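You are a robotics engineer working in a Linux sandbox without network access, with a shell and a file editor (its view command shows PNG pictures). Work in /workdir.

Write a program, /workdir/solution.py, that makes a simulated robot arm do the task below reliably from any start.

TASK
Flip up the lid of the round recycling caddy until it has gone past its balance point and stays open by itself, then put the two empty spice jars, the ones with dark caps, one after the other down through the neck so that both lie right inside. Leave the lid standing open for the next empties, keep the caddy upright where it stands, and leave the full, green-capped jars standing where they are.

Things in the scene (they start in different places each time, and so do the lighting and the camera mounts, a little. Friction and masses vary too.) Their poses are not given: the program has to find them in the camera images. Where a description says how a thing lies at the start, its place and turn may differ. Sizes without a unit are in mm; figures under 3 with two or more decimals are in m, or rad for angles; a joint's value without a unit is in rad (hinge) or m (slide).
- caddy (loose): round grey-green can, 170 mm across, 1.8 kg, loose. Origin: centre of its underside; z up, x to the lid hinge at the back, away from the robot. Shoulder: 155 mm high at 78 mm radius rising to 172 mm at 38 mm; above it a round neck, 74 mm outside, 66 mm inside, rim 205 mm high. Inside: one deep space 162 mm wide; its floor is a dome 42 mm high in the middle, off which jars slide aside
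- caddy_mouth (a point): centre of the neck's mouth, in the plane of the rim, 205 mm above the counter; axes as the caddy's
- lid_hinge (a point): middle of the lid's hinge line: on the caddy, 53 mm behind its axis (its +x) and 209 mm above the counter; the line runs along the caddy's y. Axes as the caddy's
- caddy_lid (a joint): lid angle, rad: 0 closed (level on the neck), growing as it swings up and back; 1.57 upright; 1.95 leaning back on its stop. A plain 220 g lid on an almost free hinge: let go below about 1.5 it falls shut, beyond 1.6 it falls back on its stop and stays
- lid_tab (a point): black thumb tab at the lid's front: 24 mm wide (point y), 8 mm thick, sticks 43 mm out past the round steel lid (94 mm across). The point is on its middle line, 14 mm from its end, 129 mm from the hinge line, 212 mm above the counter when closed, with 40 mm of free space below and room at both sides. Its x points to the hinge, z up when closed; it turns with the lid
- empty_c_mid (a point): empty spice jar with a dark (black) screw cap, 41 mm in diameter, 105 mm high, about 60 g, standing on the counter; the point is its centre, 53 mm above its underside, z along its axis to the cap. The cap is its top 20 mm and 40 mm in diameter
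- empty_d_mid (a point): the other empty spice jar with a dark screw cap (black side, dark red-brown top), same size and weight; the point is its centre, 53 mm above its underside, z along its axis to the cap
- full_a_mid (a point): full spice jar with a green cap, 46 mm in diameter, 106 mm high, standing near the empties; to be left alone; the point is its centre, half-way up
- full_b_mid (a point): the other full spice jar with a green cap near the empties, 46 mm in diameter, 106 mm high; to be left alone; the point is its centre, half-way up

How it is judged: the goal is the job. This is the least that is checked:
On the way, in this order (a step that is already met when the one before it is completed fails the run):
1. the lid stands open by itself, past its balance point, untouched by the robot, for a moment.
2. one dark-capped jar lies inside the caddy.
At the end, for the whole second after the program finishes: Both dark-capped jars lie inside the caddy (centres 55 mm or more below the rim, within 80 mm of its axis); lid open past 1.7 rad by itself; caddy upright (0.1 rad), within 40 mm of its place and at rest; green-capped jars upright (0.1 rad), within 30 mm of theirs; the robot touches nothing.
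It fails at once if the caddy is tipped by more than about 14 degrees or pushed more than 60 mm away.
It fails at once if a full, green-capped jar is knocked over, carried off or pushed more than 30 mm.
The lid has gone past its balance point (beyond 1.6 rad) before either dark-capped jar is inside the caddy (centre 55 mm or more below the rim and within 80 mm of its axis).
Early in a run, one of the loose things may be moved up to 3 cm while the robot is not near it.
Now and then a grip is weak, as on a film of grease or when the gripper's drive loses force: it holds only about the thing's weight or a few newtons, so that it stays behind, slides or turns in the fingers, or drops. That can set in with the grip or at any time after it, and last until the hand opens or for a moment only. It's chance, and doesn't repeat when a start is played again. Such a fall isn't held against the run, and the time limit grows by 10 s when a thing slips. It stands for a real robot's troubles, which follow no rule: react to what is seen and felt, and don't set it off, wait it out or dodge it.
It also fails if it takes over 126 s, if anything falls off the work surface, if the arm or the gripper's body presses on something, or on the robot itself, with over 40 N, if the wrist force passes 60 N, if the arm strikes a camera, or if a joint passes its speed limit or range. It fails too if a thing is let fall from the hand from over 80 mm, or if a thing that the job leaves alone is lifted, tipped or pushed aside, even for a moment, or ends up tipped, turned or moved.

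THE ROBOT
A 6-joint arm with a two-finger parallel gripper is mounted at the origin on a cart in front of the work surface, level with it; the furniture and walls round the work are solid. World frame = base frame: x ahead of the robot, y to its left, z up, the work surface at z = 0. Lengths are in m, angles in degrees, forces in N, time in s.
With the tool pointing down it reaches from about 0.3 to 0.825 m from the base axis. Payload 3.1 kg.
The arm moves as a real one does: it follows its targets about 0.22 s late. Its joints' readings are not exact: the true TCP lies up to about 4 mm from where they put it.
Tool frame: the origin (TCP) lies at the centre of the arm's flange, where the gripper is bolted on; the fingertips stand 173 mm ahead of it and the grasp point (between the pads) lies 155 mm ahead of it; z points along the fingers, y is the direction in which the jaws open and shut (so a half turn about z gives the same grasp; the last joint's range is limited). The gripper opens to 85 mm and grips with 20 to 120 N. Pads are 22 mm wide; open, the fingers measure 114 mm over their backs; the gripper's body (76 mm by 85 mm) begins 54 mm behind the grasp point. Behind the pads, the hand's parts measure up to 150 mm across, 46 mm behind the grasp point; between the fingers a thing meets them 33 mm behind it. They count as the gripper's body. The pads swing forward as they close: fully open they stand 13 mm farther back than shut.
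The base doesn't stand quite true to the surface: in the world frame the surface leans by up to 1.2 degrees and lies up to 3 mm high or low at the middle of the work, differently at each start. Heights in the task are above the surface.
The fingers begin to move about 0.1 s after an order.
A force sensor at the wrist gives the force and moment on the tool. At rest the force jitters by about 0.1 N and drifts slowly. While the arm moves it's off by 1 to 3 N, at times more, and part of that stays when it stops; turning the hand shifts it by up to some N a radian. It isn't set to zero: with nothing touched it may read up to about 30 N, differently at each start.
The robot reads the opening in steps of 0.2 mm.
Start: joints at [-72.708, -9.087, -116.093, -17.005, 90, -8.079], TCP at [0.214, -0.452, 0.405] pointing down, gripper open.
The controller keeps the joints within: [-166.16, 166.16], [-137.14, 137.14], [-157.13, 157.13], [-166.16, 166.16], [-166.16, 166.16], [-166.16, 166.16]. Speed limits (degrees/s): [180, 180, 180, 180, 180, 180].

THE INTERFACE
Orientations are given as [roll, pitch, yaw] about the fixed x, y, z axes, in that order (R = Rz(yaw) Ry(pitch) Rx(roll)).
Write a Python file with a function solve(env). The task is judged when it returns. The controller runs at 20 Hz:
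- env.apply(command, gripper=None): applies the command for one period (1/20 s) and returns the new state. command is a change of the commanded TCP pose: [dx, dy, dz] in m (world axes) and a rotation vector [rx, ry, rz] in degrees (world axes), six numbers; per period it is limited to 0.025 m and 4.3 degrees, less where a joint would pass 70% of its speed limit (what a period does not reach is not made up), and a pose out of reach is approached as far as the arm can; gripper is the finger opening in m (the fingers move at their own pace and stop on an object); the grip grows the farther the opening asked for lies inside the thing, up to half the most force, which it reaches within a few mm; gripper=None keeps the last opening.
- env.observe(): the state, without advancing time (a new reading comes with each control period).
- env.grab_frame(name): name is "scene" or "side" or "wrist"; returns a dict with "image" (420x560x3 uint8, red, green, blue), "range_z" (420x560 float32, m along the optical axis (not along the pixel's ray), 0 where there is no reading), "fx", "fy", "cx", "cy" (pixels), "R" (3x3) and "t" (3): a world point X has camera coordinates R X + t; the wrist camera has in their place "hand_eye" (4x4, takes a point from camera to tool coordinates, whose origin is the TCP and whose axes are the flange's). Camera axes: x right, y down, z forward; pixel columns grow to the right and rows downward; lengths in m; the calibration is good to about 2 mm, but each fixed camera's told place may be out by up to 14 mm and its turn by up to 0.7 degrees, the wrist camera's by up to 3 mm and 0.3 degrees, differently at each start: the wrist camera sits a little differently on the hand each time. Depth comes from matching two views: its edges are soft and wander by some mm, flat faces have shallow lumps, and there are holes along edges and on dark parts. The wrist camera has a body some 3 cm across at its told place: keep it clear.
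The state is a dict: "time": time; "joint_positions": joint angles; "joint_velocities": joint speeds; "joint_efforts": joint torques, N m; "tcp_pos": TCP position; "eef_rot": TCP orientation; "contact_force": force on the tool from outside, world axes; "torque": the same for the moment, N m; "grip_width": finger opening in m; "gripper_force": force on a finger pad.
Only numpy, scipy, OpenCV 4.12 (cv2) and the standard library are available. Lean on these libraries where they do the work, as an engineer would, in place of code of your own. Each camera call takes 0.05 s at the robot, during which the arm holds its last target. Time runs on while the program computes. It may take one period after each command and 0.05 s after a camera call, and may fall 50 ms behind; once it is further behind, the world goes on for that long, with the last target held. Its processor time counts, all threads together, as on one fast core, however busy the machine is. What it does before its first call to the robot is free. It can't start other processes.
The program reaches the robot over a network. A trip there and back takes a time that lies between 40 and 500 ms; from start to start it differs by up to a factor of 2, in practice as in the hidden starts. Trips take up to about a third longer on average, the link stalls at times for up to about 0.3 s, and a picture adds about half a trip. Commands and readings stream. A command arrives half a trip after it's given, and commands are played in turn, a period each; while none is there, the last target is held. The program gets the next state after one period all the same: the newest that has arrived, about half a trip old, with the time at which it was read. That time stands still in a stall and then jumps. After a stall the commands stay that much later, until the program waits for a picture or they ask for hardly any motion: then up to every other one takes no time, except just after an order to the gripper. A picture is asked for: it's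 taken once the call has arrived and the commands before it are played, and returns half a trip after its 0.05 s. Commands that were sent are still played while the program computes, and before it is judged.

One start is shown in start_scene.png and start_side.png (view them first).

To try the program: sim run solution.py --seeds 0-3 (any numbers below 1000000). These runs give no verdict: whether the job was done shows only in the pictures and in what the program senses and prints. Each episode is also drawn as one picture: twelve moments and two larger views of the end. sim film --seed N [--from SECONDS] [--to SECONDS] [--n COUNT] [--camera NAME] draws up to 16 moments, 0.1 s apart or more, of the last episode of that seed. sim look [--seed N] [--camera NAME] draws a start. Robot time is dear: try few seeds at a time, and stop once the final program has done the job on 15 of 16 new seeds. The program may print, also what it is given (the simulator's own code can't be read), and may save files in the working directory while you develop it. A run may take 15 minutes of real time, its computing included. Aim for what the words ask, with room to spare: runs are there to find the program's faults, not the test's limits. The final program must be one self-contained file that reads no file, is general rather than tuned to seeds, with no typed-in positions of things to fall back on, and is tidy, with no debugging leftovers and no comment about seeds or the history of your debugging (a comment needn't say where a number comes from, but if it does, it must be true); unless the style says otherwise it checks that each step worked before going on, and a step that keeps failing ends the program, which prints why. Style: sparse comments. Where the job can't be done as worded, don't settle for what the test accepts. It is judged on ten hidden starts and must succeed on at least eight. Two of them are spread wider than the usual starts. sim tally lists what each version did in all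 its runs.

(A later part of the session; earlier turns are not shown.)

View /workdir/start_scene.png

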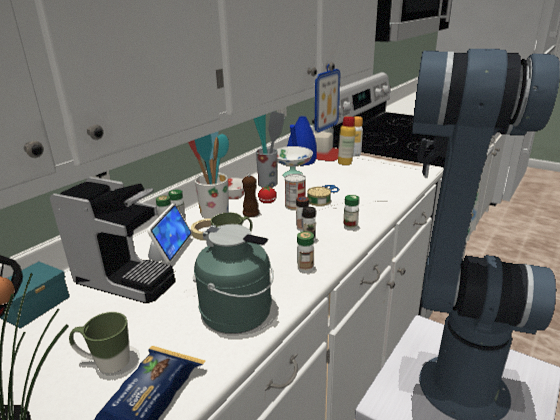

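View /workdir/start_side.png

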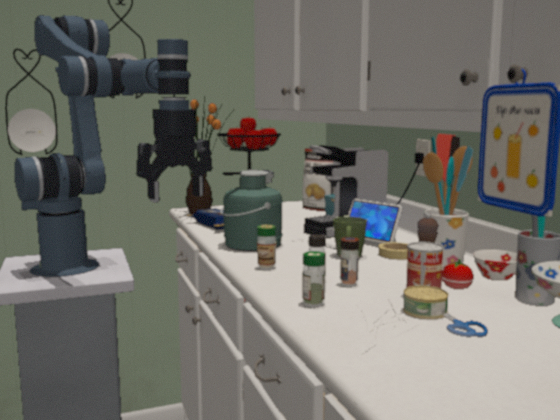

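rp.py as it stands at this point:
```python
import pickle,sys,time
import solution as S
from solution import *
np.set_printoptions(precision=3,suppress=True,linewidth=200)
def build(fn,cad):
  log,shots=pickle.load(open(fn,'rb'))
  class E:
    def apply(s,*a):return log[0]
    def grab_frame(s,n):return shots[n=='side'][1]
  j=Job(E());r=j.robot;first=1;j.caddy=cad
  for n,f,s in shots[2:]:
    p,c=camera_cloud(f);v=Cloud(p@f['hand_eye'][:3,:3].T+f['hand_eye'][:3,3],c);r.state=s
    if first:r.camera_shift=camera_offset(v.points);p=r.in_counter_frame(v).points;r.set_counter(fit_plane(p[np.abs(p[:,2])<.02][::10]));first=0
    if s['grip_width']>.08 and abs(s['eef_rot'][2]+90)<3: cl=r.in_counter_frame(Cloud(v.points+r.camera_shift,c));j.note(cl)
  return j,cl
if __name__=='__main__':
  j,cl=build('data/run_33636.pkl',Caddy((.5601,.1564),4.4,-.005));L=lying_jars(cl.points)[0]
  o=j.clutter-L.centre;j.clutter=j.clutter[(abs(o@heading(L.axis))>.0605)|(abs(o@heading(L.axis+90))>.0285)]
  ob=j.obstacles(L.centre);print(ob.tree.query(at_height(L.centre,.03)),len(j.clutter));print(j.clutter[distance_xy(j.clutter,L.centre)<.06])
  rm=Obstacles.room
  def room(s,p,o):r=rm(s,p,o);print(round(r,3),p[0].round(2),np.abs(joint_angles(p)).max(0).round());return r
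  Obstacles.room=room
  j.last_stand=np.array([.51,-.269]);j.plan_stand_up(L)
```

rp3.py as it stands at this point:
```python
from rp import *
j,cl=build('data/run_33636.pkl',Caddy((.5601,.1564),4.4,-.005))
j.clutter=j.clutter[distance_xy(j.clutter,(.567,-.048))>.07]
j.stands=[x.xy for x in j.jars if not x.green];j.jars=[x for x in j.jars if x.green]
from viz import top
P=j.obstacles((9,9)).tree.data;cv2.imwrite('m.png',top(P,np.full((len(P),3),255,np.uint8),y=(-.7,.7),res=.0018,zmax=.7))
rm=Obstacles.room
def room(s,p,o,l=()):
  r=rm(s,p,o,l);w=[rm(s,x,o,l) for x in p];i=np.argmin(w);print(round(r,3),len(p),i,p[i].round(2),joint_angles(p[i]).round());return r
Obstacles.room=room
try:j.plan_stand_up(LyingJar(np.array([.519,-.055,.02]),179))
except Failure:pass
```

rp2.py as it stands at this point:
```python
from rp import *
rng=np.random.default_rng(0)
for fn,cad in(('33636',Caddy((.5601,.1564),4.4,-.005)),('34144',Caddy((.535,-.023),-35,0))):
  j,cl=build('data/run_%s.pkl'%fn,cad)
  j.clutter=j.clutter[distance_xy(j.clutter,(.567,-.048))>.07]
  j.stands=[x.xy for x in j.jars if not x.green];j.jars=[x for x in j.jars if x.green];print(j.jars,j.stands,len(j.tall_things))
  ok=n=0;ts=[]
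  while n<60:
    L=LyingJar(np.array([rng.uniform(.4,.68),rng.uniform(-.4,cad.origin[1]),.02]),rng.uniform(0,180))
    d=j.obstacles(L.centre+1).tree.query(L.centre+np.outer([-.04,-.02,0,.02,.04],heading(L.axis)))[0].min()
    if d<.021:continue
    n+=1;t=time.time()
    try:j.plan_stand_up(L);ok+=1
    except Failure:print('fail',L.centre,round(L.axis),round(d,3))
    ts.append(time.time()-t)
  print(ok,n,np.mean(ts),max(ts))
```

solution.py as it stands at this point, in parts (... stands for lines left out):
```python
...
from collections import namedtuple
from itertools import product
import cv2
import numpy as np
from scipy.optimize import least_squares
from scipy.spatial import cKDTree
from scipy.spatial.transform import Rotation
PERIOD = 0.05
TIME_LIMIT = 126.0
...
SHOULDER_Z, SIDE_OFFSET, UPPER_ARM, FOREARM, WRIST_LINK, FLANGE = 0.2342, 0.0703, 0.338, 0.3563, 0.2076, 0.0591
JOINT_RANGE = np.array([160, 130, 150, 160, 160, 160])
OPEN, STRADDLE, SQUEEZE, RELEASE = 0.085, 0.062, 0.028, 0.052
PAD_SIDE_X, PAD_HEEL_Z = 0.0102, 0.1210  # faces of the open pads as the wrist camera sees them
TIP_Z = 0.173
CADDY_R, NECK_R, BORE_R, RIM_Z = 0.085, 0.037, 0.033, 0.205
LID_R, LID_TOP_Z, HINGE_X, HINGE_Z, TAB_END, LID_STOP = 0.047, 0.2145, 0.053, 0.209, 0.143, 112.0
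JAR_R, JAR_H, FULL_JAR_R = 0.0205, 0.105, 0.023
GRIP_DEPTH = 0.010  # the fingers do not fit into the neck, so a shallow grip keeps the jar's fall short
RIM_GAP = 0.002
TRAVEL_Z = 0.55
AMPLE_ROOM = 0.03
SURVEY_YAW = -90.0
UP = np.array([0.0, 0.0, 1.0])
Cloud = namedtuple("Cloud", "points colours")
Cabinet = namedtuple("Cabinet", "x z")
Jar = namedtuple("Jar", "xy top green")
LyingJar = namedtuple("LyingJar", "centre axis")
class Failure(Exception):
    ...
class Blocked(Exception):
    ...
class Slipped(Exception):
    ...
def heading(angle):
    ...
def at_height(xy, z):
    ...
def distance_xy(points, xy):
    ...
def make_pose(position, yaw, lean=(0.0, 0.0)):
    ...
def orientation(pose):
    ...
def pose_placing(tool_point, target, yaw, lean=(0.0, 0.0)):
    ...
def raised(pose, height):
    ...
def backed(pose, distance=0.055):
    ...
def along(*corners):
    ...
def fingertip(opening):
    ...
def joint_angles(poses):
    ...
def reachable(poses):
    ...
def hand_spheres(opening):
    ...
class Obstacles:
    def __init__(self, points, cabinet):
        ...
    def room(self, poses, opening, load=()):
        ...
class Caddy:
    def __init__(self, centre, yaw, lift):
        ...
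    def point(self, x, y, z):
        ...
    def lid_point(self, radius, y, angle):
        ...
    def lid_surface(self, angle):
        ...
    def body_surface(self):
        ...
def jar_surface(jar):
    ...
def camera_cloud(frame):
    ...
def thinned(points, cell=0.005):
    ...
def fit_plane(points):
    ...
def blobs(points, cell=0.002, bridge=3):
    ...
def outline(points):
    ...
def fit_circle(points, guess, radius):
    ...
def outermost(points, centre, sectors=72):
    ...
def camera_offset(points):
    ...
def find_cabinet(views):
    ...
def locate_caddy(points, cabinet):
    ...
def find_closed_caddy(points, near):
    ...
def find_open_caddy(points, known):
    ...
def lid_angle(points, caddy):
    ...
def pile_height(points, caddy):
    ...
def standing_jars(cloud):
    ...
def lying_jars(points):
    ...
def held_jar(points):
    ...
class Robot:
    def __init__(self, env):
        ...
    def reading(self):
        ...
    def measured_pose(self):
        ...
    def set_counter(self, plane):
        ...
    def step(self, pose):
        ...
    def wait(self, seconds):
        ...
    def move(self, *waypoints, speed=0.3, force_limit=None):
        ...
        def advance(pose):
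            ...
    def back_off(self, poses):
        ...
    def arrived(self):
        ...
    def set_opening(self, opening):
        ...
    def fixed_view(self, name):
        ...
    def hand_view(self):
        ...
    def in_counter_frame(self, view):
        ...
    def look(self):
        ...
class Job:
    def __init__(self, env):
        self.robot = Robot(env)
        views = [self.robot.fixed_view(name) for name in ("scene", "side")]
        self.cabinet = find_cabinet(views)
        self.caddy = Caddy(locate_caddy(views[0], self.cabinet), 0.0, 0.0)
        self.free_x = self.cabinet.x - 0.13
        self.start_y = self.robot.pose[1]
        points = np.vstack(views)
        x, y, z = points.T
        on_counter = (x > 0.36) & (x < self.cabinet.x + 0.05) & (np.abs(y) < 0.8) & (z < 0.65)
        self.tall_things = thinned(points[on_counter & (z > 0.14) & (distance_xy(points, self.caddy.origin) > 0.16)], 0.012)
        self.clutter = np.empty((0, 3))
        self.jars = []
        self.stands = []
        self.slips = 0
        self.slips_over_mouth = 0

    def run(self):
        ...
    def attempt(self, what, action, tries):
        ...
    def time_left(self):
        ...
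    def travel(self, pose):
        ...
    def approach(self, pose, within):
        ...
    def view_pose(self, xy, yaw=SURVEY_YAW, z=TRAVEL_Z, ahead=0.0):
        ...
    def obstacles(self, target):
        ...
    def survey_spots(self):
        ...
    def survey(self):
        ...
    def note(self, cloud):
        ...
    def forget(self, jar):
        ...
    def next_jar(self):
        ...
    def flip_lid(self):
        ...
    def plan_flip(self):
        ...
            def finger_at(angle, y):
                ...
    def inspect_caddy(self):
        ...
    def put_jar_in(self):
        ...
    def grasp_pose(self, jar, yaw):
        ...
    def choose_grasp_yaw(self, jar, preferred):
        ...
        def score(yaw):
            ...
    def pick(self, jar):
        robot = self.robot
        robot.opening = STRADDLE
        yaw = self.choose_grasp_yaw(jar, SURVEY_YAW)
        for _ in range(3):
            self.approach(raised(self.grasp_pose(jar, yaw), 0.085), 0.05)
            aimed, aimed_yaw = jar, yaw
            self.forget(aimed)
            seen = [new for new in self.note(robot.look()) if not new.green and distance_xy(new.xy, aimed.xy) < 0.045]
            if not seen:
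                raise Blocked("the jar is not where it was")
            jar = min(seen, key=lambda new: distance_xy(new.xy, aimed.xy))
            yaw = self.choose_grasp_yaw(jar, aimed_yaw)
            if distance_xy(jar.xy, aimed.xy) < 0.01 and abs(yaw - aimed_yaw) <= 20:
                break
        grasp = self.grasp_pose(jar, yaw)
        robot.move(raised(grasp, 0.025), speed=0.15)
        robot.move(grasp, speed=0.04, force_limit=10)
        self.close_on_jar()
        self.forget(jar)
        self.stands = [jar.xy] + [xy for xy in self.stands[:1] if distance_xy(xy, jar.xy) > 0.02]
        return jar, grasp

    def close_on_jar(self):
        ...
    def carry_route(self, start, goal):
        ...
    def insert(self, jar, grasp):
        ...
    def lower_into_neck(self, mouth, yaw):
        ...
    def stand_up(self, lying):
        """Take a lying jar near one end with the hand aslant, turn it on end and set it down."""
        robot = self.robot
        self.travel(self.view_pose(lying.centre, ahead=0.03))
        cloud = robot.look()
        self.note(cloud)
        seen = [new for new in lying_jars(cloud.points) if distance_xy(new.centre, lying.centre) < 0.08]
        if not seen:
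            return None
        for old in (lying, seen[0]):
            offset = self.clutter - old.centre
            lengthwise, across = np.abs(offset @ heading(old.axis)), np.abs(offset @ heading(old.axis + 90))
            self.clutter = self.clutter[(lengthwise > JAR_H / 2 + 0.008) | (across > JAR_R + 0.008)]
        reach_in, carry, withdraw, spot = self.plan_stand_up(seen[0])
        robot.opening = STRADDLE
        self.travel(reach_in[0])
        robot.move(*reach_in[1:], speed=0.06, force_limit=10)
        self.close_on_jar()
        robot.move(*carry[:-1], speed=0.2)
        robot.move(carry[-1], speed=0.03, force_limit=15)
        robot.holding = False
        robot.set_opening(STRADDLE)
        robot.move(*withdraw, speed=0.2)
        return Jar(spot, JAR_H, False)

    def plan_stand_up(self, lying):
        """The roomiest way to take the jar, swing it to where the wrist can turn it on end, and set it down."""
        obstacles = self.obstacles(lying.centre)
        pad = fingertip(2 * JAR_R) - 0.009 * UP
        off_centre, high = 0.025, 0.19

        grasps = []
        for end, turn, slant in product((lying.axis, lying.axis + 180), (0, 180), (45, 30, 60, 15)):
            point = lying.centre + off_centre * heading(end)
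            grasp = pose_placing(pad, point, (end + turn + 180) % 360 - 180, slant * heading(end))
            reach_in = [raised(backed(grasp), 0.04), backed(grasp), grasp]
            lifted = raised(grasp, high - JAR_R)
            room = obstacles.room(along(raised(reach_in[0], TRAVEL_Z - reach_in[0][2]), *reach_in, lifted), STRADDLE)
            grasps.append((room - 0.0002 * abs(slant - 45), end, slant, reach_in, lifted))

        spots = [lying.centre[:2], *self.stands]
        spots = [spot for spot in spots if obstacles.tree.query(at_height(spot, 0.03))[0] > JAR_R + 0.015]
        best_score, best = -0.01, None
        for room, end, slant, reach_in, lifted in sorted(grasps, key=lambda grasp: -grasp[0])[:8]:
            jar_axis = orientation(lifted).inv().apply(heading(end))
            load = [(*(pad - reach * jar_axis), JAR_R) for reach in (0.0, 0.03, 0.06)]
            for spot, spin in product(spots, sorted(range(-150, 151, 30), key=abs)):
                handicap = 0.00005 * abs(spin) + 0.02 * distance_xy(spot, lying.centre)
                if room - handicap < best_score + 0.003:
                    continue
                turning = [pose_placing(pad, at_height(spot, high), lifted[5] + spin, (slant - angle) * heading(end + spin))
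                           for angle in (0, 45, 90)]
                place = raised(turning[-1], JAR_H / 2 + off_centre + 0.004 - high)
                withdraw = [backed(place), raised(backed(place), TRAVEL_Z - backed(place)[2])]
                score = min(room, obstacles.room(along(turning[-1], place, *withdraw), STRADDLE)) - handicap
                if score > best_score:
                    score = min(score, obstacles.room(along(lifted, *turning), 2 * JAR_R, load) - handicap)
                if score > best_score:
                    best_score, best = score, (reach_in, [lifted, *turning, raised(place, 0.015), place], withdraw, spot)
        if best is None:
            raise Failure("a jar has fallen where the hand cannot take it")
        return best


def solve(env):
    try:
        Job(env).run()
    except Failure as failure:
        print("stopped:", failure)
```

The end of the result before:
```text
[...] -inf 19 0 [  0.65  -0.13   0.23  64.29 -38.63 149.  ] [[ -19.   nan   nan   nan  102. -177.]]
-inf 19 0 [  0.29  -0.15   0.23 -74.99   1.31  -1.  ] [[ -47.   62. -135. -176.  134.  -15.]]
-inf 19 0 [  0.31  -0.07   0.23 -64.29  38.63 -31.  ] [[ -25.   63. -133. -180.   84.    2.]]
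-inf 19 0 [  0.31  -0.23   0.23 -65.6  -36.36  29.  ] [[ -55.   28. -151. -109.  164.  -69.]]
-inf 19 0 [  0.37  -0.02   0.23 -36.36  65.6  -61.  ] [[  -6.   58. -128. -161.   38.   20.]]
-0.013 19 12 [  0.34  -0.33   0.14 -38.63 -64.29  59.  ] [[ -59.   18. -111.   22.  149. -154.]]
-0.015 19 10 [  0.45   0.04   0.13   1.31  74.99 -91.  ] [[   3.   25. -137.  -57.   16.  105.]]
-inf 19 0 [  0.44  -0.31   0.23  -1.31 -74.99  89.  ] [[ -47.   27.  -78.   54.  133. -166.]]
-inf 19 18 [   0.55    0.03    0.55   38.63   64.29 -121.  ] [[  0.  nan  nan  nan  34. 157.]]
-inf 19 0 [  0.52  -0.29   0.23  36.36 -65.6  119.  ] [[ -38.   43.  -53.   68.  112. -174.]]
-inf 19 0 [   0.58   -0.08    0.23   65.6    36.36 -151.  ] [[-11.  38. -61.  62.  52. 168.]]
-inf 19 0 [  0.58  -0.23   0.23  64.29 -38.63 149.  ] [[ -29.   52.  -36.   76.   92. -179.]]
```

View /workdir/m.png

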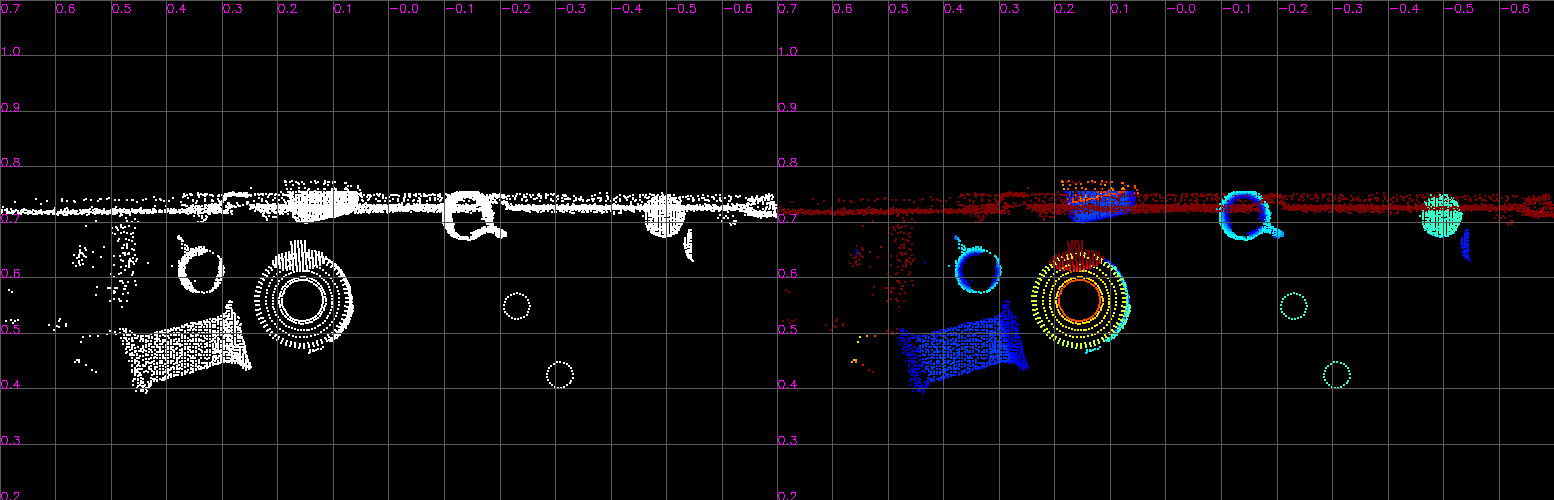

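```bash
cd /workdir; python3 - <<'E'
s=open('solution.py').read()
def rep(a,b):
    global s
    assert s.count(a)==1,a
    s=s.replace(a,b)
def between(a,b,new):
    global s
    i=s.index(a);j=s.index(b,i);s=s[:i]+new+s[j:]
between("    def plan_stand_up","def solve(env)",'''    def free_spots(self, obstacles, near):
        """A few bare places to stand a jar on, the roomiest and nearest first."""
        grid = np.array([(self.free_x - back, y, 0.03) for back in (0.04, 0.09, 0.14)
                         for y in np.arange(self.start_y + 0.03, self.caddy.origin[1], 0.03)])
        gap = obstacles.tree.query(grid)[0]
        spots = []
        for i in np.argsort(0.15 * distance_xy(grid, near) - np.minimum(gap, 0.1)):
            if gap[i] > 0.05 and all(distance_xy(grid[i], spot) > 0.055 for spot in spots):
                spots.append(grid[i, :2])
        return spots[:6]

    def plan_stand_up(self, lying):
        """The roomiest way to take the jar, swing it to where the wrist can turn it on end, and set it down."""
        obstacles = self.obstacles(lying.centre)
        pad = fingertip(2 * JAR_R) - 0.009 * UP
        off_centre, high = 0.025, 0.19

        grasps = []
        for end, turn, slant in product((lying.axis, lying.axis + 180), (0, 180), (45, 30, 60, 15, 0)):
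            point = lying.centre + off_centre * heading(end)
            yaw = (end + turn + 200) % 360 - 200
            grasp = pose_placing(pad, point, yaw, slant * heading(end))
            reach_in = [self.view_pose(point, yaw, 0.47), raised(backed(grasp), 0.08), backed(grasp), grasp]
            lifted = raised(grasp, high - JAR_R)
            room = obstacles.room(along(*reach_in, lifted), GENTLE_STRADDLE)
            grasps.append((min(room, 0.015) - 0.0001 * abs(slant - 45), end, slant, reach_in, lifted))

        spots = self.free_spots(obstacles, lying.centre)
        best_score, best = -0.01, None
        for room, end, slant, reach_in, lifted in sorted(grasps, key=lambda grasp: -grasp[0])[:6]:
            jar_axis = orientation(lifted).inv().apply(heading(end))
            load = [(*(pad - reach * jar_axis), JAR_R) for reach in (0.0, 0.03, 0.06)]
            for spot, spin in product(spots, sorted(range(-160, 161, 20), key=abs)):
                handicap = 0.00002 * abs(spin)
                if room - handicap < best_score + 0.003:
                    continue
                turning = [pose_placing(pad, at_height(spot, high), lifted[5] + spin, (slant - angle) * heading(end + spin))
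                           for angle in (0, 45, 90)]
                place = raised(turning[-1], JAR_H / 2 + off_centre + 0.004 - high)
                if not reachable(place):
                    continue
                withdraw = [backed(place), raised(backed(place), 0.1), self.view_pose(spot, place[5], 0.47)]
                score = min(room, obstacles.room(along(turning[-1], place, *withdraw), STRADDLE)) - handicap
                if score > best_score:
                    score = min(score, obstacles.room(along(lifted, *turning), 2 * JAR_R, load) - handicap)
                if score > best_score:
                    best_score, best = score, (reach_in, [lifted, *turning, raised(place, 0.015), place], withdraw, spot)
        if best is None:
            raise Failure("a jar has fallen where the hand cannot take it")
        return best


''')
rep("GENTLE_STRADDLE","STRADDLE")
rep("        self.stands = []\n","")
rep("        self.stands = [jar.xy] + [xy for xy in self.stands[:1] if distance_xy(xy, jar.xy) > 0.02]\n","")
rep("self.travel(reach_in[0])\n        robot.move(*reach_in[1:], speed=0.06, force_limit=10)","self.travel(reach_in[0])\n        robot.move(*reach_in[1:-1], speed=0.2)\n        robot.move(reach_in[-1], speed=0.05, force_limit=10)")
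open('solution.py','w').write(s)
E
sed -i 's/if d<.021:continue/if d<.021 or distance_xy(L.centre,cad.origin)<.1:continue/' rp2.py; python3 rp2.py
```

```text
[Jar(xy=array([ 0.426, -0.307]), top=np.float64(0.10360683796472184), green=np.True_), Jar(xy=array([ 0.55 , -0.229]), top=np.float64(0.10367826721709464), green=np.True_)] [array([ 0.447, -0.153]), array([ 0.509, -0.27 ])] 6602
fail [0.662 0.054 0.02 ] 0 0.024
fail [ 0.649 -0.274  0.02 ] 112 0.062
fail [ 0.623 -0.272  0.02 ] 9 0.036
fail [ 0.513 -0.29   0.02 ] 16 0.026
fail [0.419 0.068 0.02 ] 12 0.045
fail [ 0.649 -0.274  0.02 ] 22 0.061
fail [ 0.486 -0.25   0.02 ] 155 0.023
fail [ 0.647 -0.116  0.02 ] 62 0.042
fail [ 0.641 -0.262  0.02 ] 25 0.05
fail [ 0.674 -0.072  0.02 ] 58 0.041
fail [ 0.634 -0.188  0.02 ] 59 0.027
fail [0.678 0.035 0.02 ] 87 0.036
48 60 0.16698798735936482 0.5147416591644287
[Jar(xy=array([ 0.621, -0.16 ]), top=np.float64(0.10700419908936298), green=np.True_), Jar(xy=array([ 0.604, -0.367]), top=np.float64(0.10763310074712323), green=np.True_)] [array([ 0.416, -0.188]), array([ 0.496, -0.371])] 6322
fail [ 0.589 -0.263  0.02 ] 59 0.046
fail [ 0.652 -0.271  0.02 ] 43 0.049
fail [ 0.656 -0.09   0.02 ] 32 0.026
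fail [ 0.575 -0.244  0.02 ] 111 0.053
fail [ 0.419 -0.108  0.02 ] 148 0.05
fail [ 0.643 -0.281  0.02 ] 91 0.039
fail [ 0.432 -0.148  0.02 ] 1 0.054
fail [ 0.626 -0.23   0.02 ] 158 0.041
52 60 0.148983895778656 0.5200843811035156
```

```bash
cd /workdir; sed -i 's/best_score, best = -0.01, None/best_score, best = -0.007, None/' solution.py; cat solution.py hooks.py drop.py > devdrop.py; sim run devdrop.py --seeds 16,11,18 | grep -v -e find_c -e camera_off -e lid_angle -e find_open
```

```text
seed 16: ran (89.19 s, 0.88 s of it while the program computed)
  peaks (forces smoothed over 0.04 s; joint_speed as a share of its limit): {'wrist_N': 5.36, 'joint_speed': 0.44}
  printed:
      5.5 standing_jars G(0.427 -0.308 0.1055) G(0.551 -0.230 0.1051) D(0.509 -0.271 0.1050) D(0.447 -0.155 0.1049)
      7.4 standing_jars G(0.426 -0.307 0.1045) G(0.550 -0.229 0.1041) D(0.510 -0.270 0.1041) D(0.448 -0.155 0.1039)
      9.3 standing_jars D(0.447 -0.153 0.1028)
      11.4 standing_jars 
      flip [  0.5055  -0.0183   0.2864   3.8048 -49.855    4.3642]
      23.6 pile_height 0.04244948548649127
    the lid stands open
      yaw -90 room 0.03
      26.8 standing_jars G(0.549 -0.229 0.1020) D(0.446 -0.155 0.1019)
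      yaw -90 room 0.03
      forced drop [ 0.4483 -0.1534  0.4701]
    putting jar 1 in: the jar left the fingers
      yaw -130 room 0.03
      35.9 standing_jars G(0.427 -0.308 0.1034) G(0.550 -0.229 0.1034) D(0.510 -0.270 0.1032)
      yaw -130 room 0.03
      43.6 held_jar (array([0.0024, 0.    , 0.1593]), array([0.0193, 0.    , 0.9998]))
      52.1 pile_height 0.09499542291781404
    jar 1 is in the caddy
      54.4 standing_jars 
      54.4 lying_jars [LyingJar(centre=array([ 0.5627, -0.0362,  0.0174]), axis=21.879039764404297)]
      55.9 standing_jars 
      55.9 lying_jars [LyingJar(centre=array([ 0.5619, -0.0365,  0.0173]), axis=23.214263916015625)]
      56.2 standup [   0.4652   -0.078     0.1563  -27.5711  -11.8251 -156.7857] [  0.4242   0.0436   0.1618 -13.7156  58.4113 -76.7857]
      yaw -90 room 0.03
      72.4 standing_jars D(0.460 -0.090 0.1002)
      yaw -90 room 0.03
      79.1 held_jar (array([0.001, 0.   , 0.16 ]), array([-0.0025,  0.    ,  1.    ]))
      87.7 pile_height 0.08625895686124022
    jar 2 is in the caddy
    data/run_33636.pkl 87.7
seed 11: ran (57.79 s, 0.65 s of it while the program computed)
  peaks (forces smoothed over 0.04 s; joint_speed as a share of its limit): {'wrist_N': 5.04, 'joint_speed': 0.38}
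  printed:
      4.7 standing_jars G(0.573 -0.379 0.1058) G(0.431 -0.176 0.1056) D(0.567 -0.278 0.1055)
      6.5 standing_jars G(0.572 -0.376 0.1049) G(0.430 -0.175 0.1050) D(0.566 -0.277 0.1046) D(0.520 -0.099 0.1044)
      8.3 standing_jars G(0.430 -0.174 0.1039) D(0.520 -0.100 0.1033)
      11.4 standing_jars 
      flip [  0.5223   0.2348   0.2875  19.5429  46.0226 -23.0079]
      23.9 pile_height 0.042216697293457534
    the lid stands open
      yaw -90 room 0.03
      26.7 standing_jars G(0.431 -0.175 0.1030) D(0.520 -0.101 0.1026)
      yaw -90 room 0.03
      forced drop [ 0.5146 -0.0957  0.4706]
    putting jar 1 in: the jar left the fingers
      yaw -90 room 0.03
      36.7 standing_jars D(0.568 -0.277 0.1039)
      yaw -90 room 0.03
      44.2 held_jar (array([0.0022, 0.    , 0.159 ]), array([-0.0036,  0.    ,  1.    ]))
      51.8 pile_height 0.08971006708688914
    jar 1 is in the caddy
      54.2 standing_jars G(0.431 -0.175 0.1039)
      54.2 lying_jars [LyingJar(centre=array([ 0.406 , -0.0821,  0.0188]), axis=77.78794860839844)]
      56.0 standing_jars 
      56.0 lying_jars [LyingJar(centre=array([ 0.4034, -0.0799,  0.0174]), axis=77.09374237060547)]
    stopped: a jar has fallen where the hand cannot take it
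    data/run_33607.pkl 56.3
seed 18: ran (76.93 s, 0.48 s of it while the program computed)
  peaks (forces smoothed over 0.04 s; joint_speed as a share of its limit): {'wrist_N': 5.53, 'joint_speed': 0.39}
  printed:
      4.9 standing_jars G(0.586 -0.361 0.1053) G(0.614 -0.196 0.1054) D(0.485 -0.340 0.1052)
      6.9 standing_jars G(0.585 -0.358 0.1046) G(0.613 -0.194 0.1050) D(0.484 -0.338 0.1045) D(0.451 -0.110 0.1044)
      8.7 standing_jars G(0.611 -0.193 0.1036) D(0.450 -0.111 0.1037)
      10.9 standing_jars 
      flip [  0.4068  -0.0829   0.2875 -11.2543 -48.717  -13.0079]
      23.3 pile_height 0.04247197565835112
    the lid stands open
      yaw -90 room 0.03
      26.2 standing_jars D(0.449 -0.111 0.1021)
      yaw -90 room 0.03
      forced drop [ 0.4407 -0.1062  0.4771]
    putting jar 1 in: the jar left the fingers
      yaw -90 room 0.03
      37.8 standing_jars G(0.585 -0.361 0.1046) D(0.484 -0.341 0.1045)
      yaw -90 room 0.03
      45.8 held_jar (array([0.0002, 0.    , 0.1603]), array([-0.0211,  0.    ,  0.9998]))
      53.7 pile_height 0.09817849946822763
    jar 1 is in the caddy
      56.0 standing_jars G(0.612 -0.193 0.1035)
      56.0 lying_jars []
      57.9 standing_jars G(0.586 -0.358 0.1043) G(0.613 -0.195 0.1047)
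      57.9 lying_jars []
      60.8 standing_jars G(0.587 -0.361 0.1053) G(0.614 -0.196 0.1054)
      60.8 lying_jars []
      64.2 standing_jars 
      64.2 lying_jars []
      66.3 standing_jars 
      66.3 lying_jars []
      71.7 standing_jars G(0.587 -0.362 0.1061)
      71.7 lying_jars []
    the jar slipped over the mouth and is nowhere outside the caddy
      75.4 pile_height 0.09889135548735911
    jar 2 is in the caddy
    data/run_35631.pkl 75.4
seed 11 drawn, picture: /workdir/pics/film_36_11.png
seed 16 drawn, picture: /workdir/pics/film_36_16.png
seed 18 drawn, picture: /workdir/pics/film_36_18.png
3 run
```

View /workdir/pics/film_36_18.png

View /workdir/pics/film_36_11.png

```bash
cd /workdir; sim film --seed 16 --from 57 --to 72 --n 16;  sim film --seed 18 --from 30.5 --to 33.5 --n 16
```

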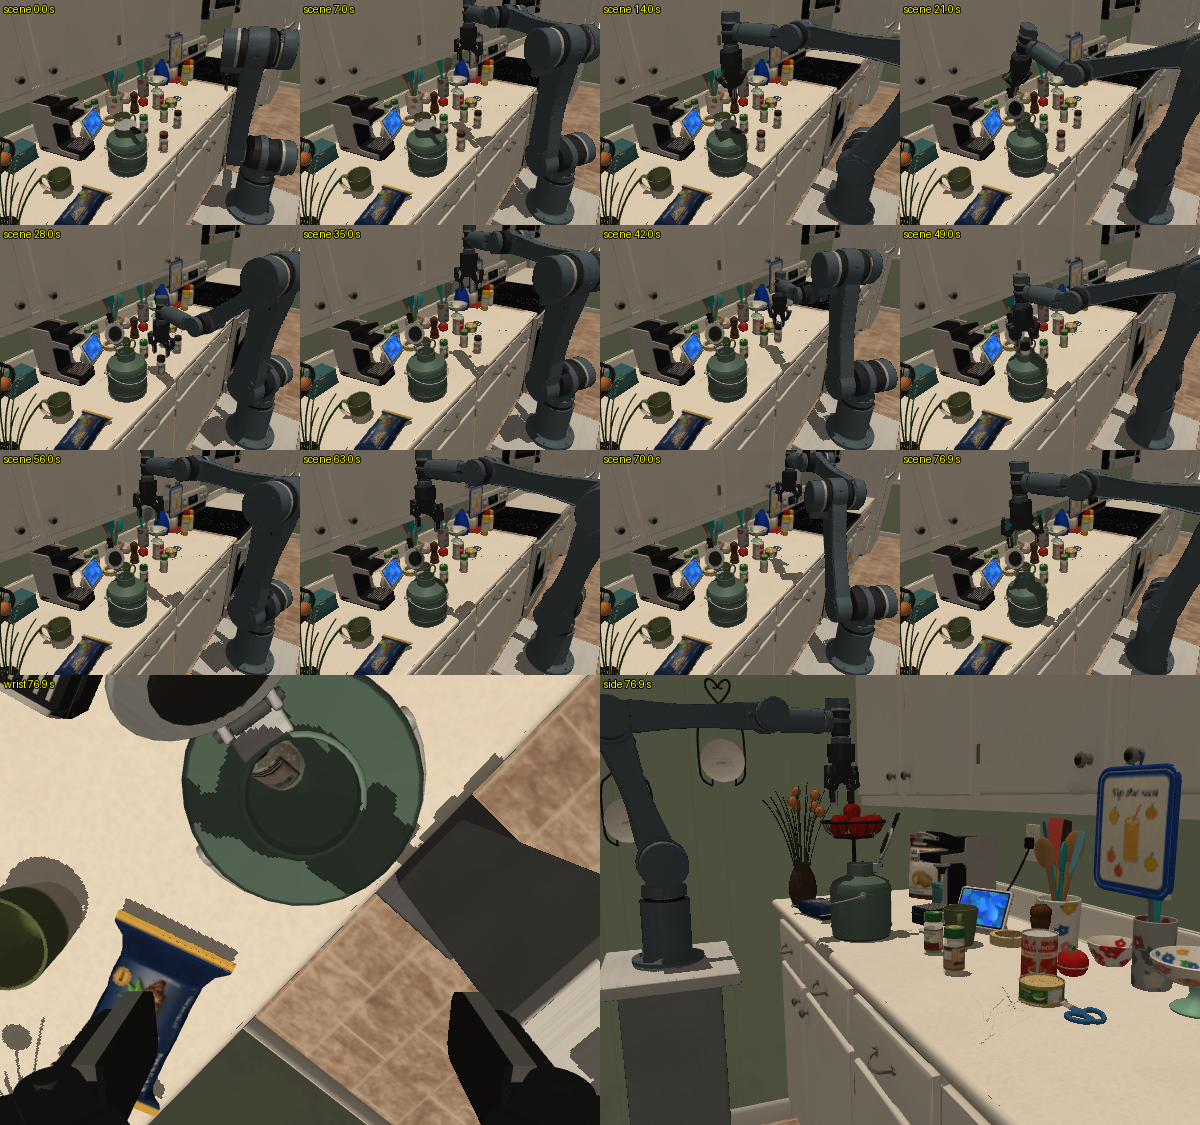

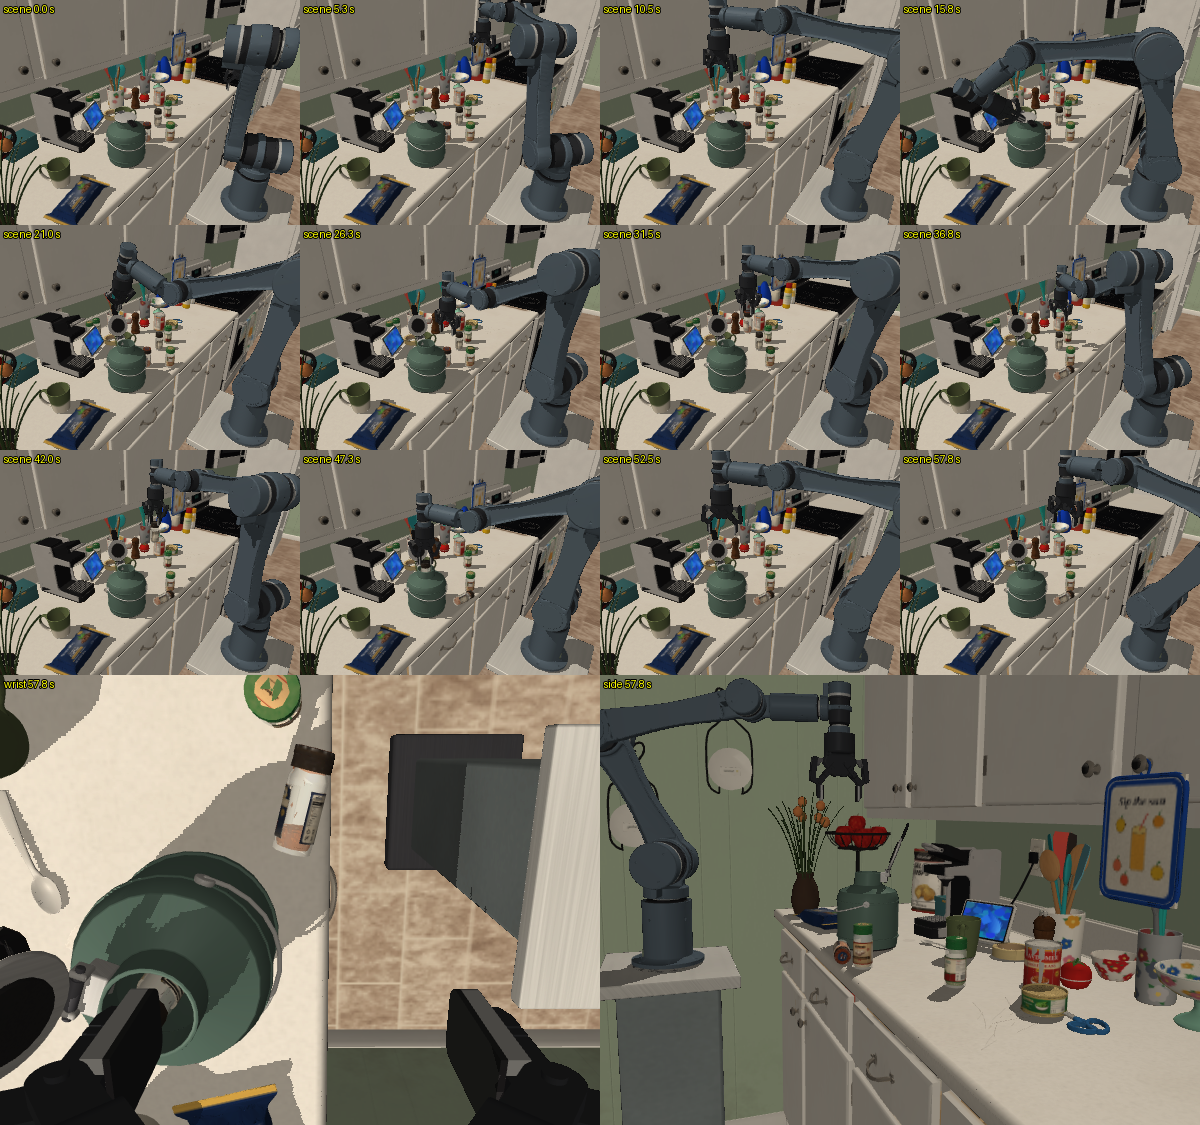

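```text
picture: /workdir/pics/part_2_16.png
picture: /workdir/pics/part_3_18.png
```

View /workdir/pics/part_2_16.png

View /workdir/pics/part_3_18.png

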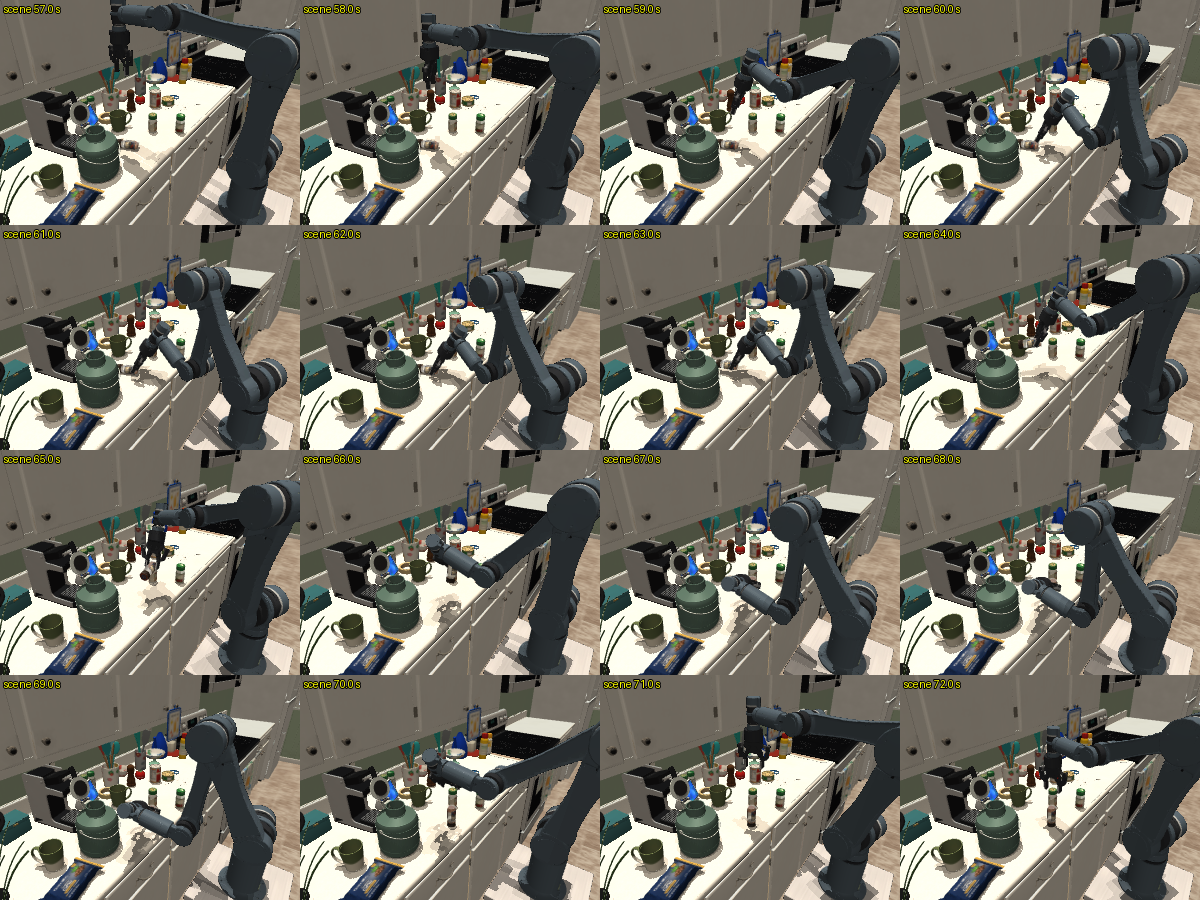

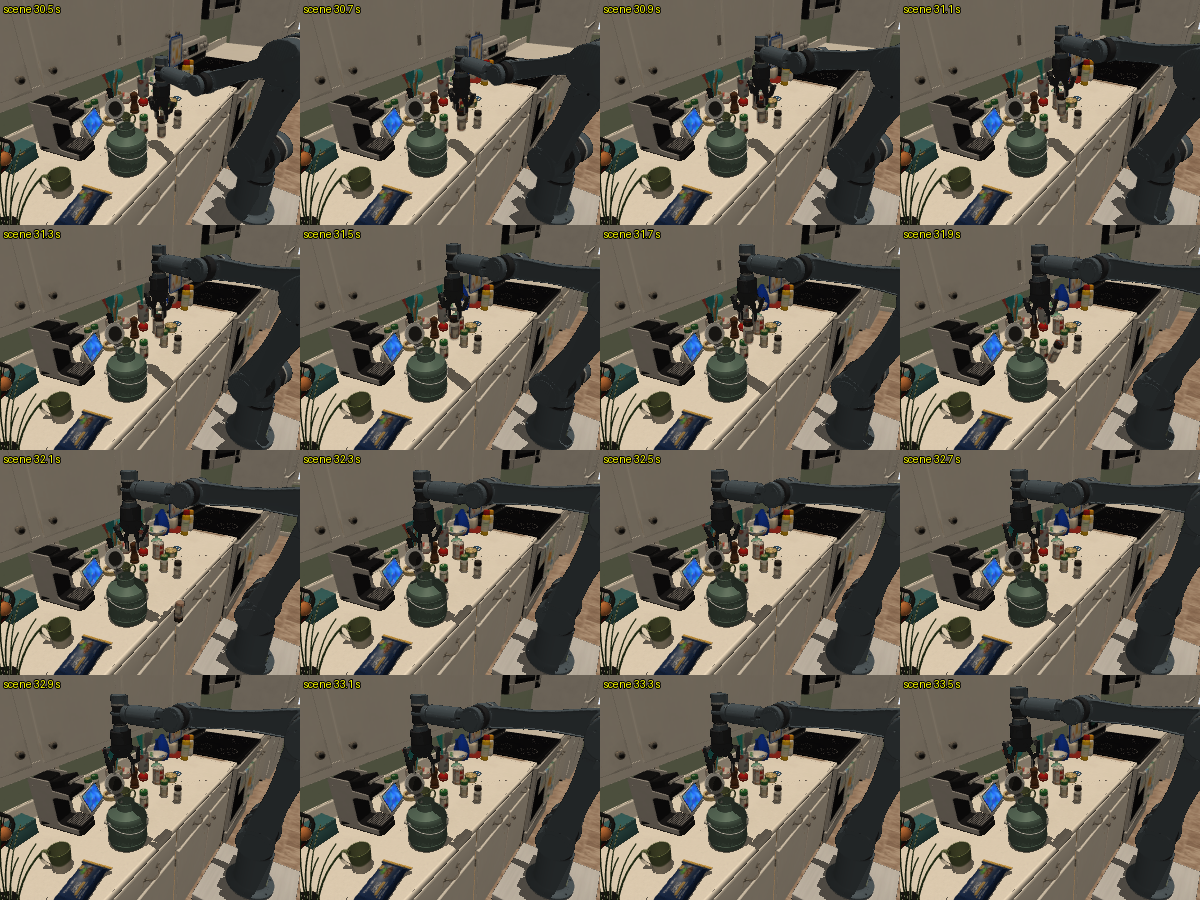

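```bash
cd /workdir; cat > rp3.py <<'E'
from rp import *
j,cl=build('data/run_33607.pkl',Caddy((.513,.058),-23,-.003))
print(find_open_caddy(cl.points,j.caddy).origin)
L=LyingJar(np.array([.4034,-.08,.0174]),77)
j.clutter=j.clutter[distance_xy(j.clutter,L.centre)>.065]
j.jars=[x for x in j.jars if x.green]
rm=Obstacles.room
def room(s,p,o,l=()):
  r=rm(s,p,o,l);w=[rm(s,x,o,l) for x in p];i=np.argmin(w);print(round(r,3),len(p),i,p[i].round(2),joint_angles(p[i]).round());return r
Obstacles.room=room
try:j.plan_stand_up(L)
except Failure:pass
E
python3 rp3.py | head -100
```

```text
[ 0.517  0.054 -0.002]
-0.045 25 14 [ 0.44  0.08  0.16 10.12 43.85 77.  ] [[   6.   12. -135.  -39.   48.  -64.]]
-0.034 25 14 [ 0.43  0.04  0.19  6.75 29.23 77.  ] [[  -0.    8. -141.  -51.   61.  -75.]]
-0.045 25 18 [ 0.44  0.08  0.1  13.5  58.46 77.  ] [[   7.   21. -131.  -31.   36.  -53.]]
-0.023 25 15 [ 0.42 -0.01  0.2   3.37 14.62 77.  ] [[  -9.    6. -145.  -59.   75.  -86.]]
-0.01 25 18 [ 0.41 -0.06  0.18  0.    0.   77.  ] [[ -18.   11. -147.  -68.   90.  -95.]]
-0.045 25 14 [   0.44    0.08    0.16   10.12   43.85 -103.  ] [[   6.   12. -135.  -39.   48.  116.]]
-0.034 25 14 [   0.43    0.04    0.19    6.75   29.23 -103.  ] [[  -0.    8. -141.  -51.   61.  105.]]
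-0.045 25 18 [   0.44    0.08    0.1    13.5    58.46 -103.  ] [[   7.   21. -131.  -31.   36.  127.]]
-0.006 25 15 [   0.42   -0.01    0.2     3.37   14.62 -103.  ] [[  -9.    6. -145.  -59.   75.   94.]]
0.019 25 17 [   0.41   -0.06    0.19    0.      0.   -103.  ] [[ -18.    8. -147.  -65.   90.   85.]]
-0.021 25 19 [   0.37   -0.21    0.16  -10.12  -43.85 -103.  ] [[ -44.    5. -136.  -23.  127.   49.]]
-0.02 25 16 [   0.38   -0.19    0.17   -6.75  -29.23 -103.  ] [[ -40.    4. -142.  -41.  116.   59.]]
-0.019 25 19 [   0.37   -0.24    0.13  -13.5   -58.46 -103.  ] [[ -48.   11. -126.   -3.  135.   35.]]
-0.008 25 17 [   0.39   -0.15    0.18   -3.37  -14.62 -103.  ] [[ -33.    6. -146.  -56.  104.   70.]]
0.009 25 18 [   0.4    -0.1     0.18    0.      0.   -103.  ] [[ -25.   11. -147.  -68.   90.   78.]]
-0.021 25 19 [  0.37  -0.21   0.16 -10.12 -43.85  77.  ] [[ -44.    5. -136.  -23.  127. -131.]]
-0.02 25 16 [  0.38  -0.19   0.17  -6.75 -29.23  77.  ] [[ -40.    4. -142.  -41.  116. -121.]]
-0.019 25 19 [  0.37  -0.24   0.13 -13.5  -58.46  77.  ] [[ -48.   11. -126.   -3.  135. -145.]]
-0.008 25 17 [  0.39  -0.15   0.18  -3.37 -14.62  77.  ] [[ -33.    6. -146.  -56.  104. -110.]]
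0.009 25 18 [ 0.4  -0.1   0.18  0.    0.   77.  ] [[ -25.   11. -147.  -68.   90. -102.]]
-inf 25 16 [   0.4    -0.51    0.15  -20.25  -87.69 -103.  ] [[-62.  nan  nan  nan 131.   0.]]
-0.015 25 6 [   0.36   -0.44    0.08  -49.02  -75.48 -123.  ] [[-63.  51. -65.  64. 150.   0.]]
-inf 25 18 [ 0.62 -0.17  0.18 71.88 54.16 37.  ] [[-17.  nan  nan  nan  36.  -0.]]
-0.016 25 12 [ 0.57 -0.12  0.08 49.02 75.48 57.  ] [[-13.  54. -60.  66.  20.  -0.]]
-inf 25 14 [   0.45   -0.48    0.11  -20.25  -87.69 -103.  ] [[-57.  nan  nan  nan 136.   0.]]
-0.015 25 6 [   0.41   -0.41    0.08  -49.02  -75.48 -123.  ] [[-57.  52. -63.  65. 156.   0.]]
-inf 25 0 [ 0.63 -0.17  0.19 71.88 54.16 37.  ] [[-18.  nan  nan  nan  35.  -0.]]
-0.048 25 15 [ 0.62 -0.09  0.13 49.02 75.48 57.  ] [[-10.  61. -39.  80.  23.  -0.]]
-0.016 25 9 [   0.51   -0.33    0.08  -20.25  -87.69 -103.  ] [[-45.  59. -50.  71. 148.   0.]]
-inf 25 0 [  0.57  -0.31   0.19  10.97 -89.33 -83.  ] [[-39.  nan  nan  nan 134.   0.]]
-inf 25 11 [ 0.66  0.02  0.08 49.02 75.48 57.  ] [[ 0. nan nan nan 33. -0.]]
-0.015 25 6 [   0.36   -0.5     0.08  -49.02  -75.48 -123.  ] [[-65.  61. -48.  72. 148.   0.]]
-inf 25 12 [ 0.62 -0.23  0.08 71.88 54.16 37.  ] [[-22.  nan  nan  nan  31.  -0.]]
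-0.016 25 6 [ 0.54 -0.23  0.08 49.02 75.48 57.  ] [[-24.  52. -63.  65.   9.  -0.]]
-0.043 25 5 [   0.41   -0.25    0.1   -20.25  -87.69 -103.  ] [[-45.  37. -87.  56. 148.  -0.]]
-0.041 25 5 [  0.47  -0.25   0.1   10.97 -89.33 -83.  ] [[-40.  46. -70.  63. 133.   0.]]
-0.044 25 10 [  0.54  -0.27   0.08  40.86 -80.19 -63.  ] [[-36.  63. -42.  74. 117.   0.]]
-inf 25 11 [  0.6   -0.23   0.08  65.82 -61.38 -43.  ] [[-29.  nan  nan  nan 104.   0.]]
-inf 25 9 [  0.62  -0.16   0.08  82.85 -35.17 -23.  ] [[-21.  nan  nan  nan  92.   0.]]
-inf 25 9 [ 0.64 -0.1   0.08 89.88 -4.71 -3.  ] [[-14.  nan  nan  nan  79.  -0.]]
-inf 25 11 [ 0.65 -0.03  0.08 86.07 26.31 17.  ] [[-7. nan nan nan 66. -0.]]
-0.113 25 16 [ 0.62  0.04  0.15 71.88 54.16 37.  ] [[  0.  67. -24.  89.  53.  -0.]]
-0.045 25 1 [ 0.54  0.04  0.17 49.02 75.48 57.  ] [[  2.  43. -64.  73.  35.  -0.]]
-inf 25 0 [   0.36   -0.56    0.19  -49.02  -75.48 -123.  ] [[-67.  nan  nan  nan 146.   0.]]
-inf 25 0 [ 0.58 -0.32  0.19 71.88 54.16 37.  ] [[-31.  nan  nan  nan  22.  -0.]]
-0.016 25 6 [ 0.54 -0.29  0.08 49.02 75.48 57.  ] [[-29.  56. -56.  68.   4.  -0.]]
-inf 25 11 [   0.49   -0.1     0.08   20.25   87.69 -103.  ] [[-13.  39. -86.  55.   0. 180.]]
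-inf 25 7 [   0.54   -0.11    0.08   20.25   87.69 -103.  ] [[-12.  46. -75.  59.   1. 180.]]
-inf 25 13 [  0.47  -0.06   0.1  -10.97  89.33 -83.  ] [[  -9.   91.  -69. -160.   16.    0.]]
-0.206 25 6 [  0.53   0.01   0.08 -10.97  89.33 -83.  ] [[  -0.  100.  -48. -148.    7.    0.]]
-0.206 25 6 [   0.48   -0.2     0.08   20.25   87.69 -103.  ] [[ -24.   99.  -50. -150.   11.    0.]]
-0.206 25 6 [   0.48   -0.26    0.08   20.25   87.69 -103.  ] [[ -30.  102.  -44. -145.   17.   -0.]]
-inf 25 7 [  0.43  -0.25   0.08 -10.97  89.33 -83.  ] [[ -33.   94.  -66. -160.   40.    0.]]
-inf 25 8 [  0.27  -0.41   0.08 -89.88   4.71  -3.  ] [[ -71.   94.  -67. -161.  158.   -0.]]
-0.016 25 12 [ 0.57 -0.12  0.08 49.02 75.48 57.  ] [[-13.  54. -60.  66.  20.  -0.]]
-inf 25 18 [ 0.62 -0.17  0.18 71.88 54.16 37.  ] [[-17.  nan  nan  nan  36.  -0.]]
-0.048 25 15 [ 0.62 -0.09  0.13 49.02 75.48 57.  ] [[-10.  61. -39.  80.  23.  -0.]]
-inf 25 0 [ 0.63 -0.17  0.19 71.88 54.16 37.  ] [[-18.  nan  nan  nan  35.  -0.]]
-0.07 25 6 [ 0.58  0.01  0.08 20.25 87.69 77.  ] [[ -1.  54. -61.  66.  12.  -0.]]
-inf 25 11 [ 0.66  0.02  0.08 49.02 75.48 57.  ] [[ 0. nan nan nan 33. -0.]]
-inf 25 0 [  0.57  -0.31   0.19  10.97 -89.33 -83.  ] [[-39.  nan  nan  nan 134.   0.]]
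-0.016 25 6 [ 0.54 -0.23  0.08 49.02 75.48 57.  ] [[-24.  52. -63.  65.   9.  -0.]]
-inf 25 12 [ 0.62 -0.23  0.08 71.88 54.16 37.  ] [[-22.  nan  nan  nan  31.  -0.]]
-0.045 25 1 [ 0.48  0.07  0.17 20.25 87.69 77.  ] [[  6.  32. -81.  67.  19.  -0.]]
-0.045 25 1 [ 0.54  0.04  0.17 49.02 75.48 57.  ] [[  2.  43. -64.  73.  35.  -0.]]
-0.045 25 9 [  0.43   0.1    0.08 -10.97  89.33  97.  ] [[  11.   31. -101.   49.    4.   -0.]]
-0.113 25 16 [ 0.62  0.04  0.15 71.88 54.16 37.  ] [[  0.  67. -24.  89.  53.  -0.]]
-inf 25 11 [ 0.65 -0.03  0.08 86.07 26.31 17.  ] [[-7. nan nan nan 66. -0.]]
-inf 25 9 [ 0.64 -0.1   0.08 89.88 -4.71 -3.  ] [[-14.  nan  nan  nan  79.  -0.]]
-inf 25 9 [  0.62  -0.16   0.08  82.85 -35.17 -23.  ] [[-21.  nan  nan  nan  92.   0.]]
-inf 25 11 [  0.6   -0.23   0.08  65.82 -61.38 -43.  ] [[-29.  nan  nan  nan 104.   0.]]
-0.044 25 10 [  0.54  -0.27   0.08  40.86 -80.19 -63.  ] [[-36.  63. -42.  74. 117.   0.]]
-0.041 25 5 [  0.47  -0.25   0.1   10.97 -89.33 -83.  ] [[-40.  46. -70.  63. 133.   0.]]
-0.016 25 6 [ 0.54 -0.29  0.08 49.02 75.48 57.  ] [[-29.  56. -56.  68.   4.  -0.]]
-inf 25 0 [ 0.58 -0.32  0.19 71.88 54.16 37.  ] [[-31.  nan  nan  nan  22.  -0.]]
```

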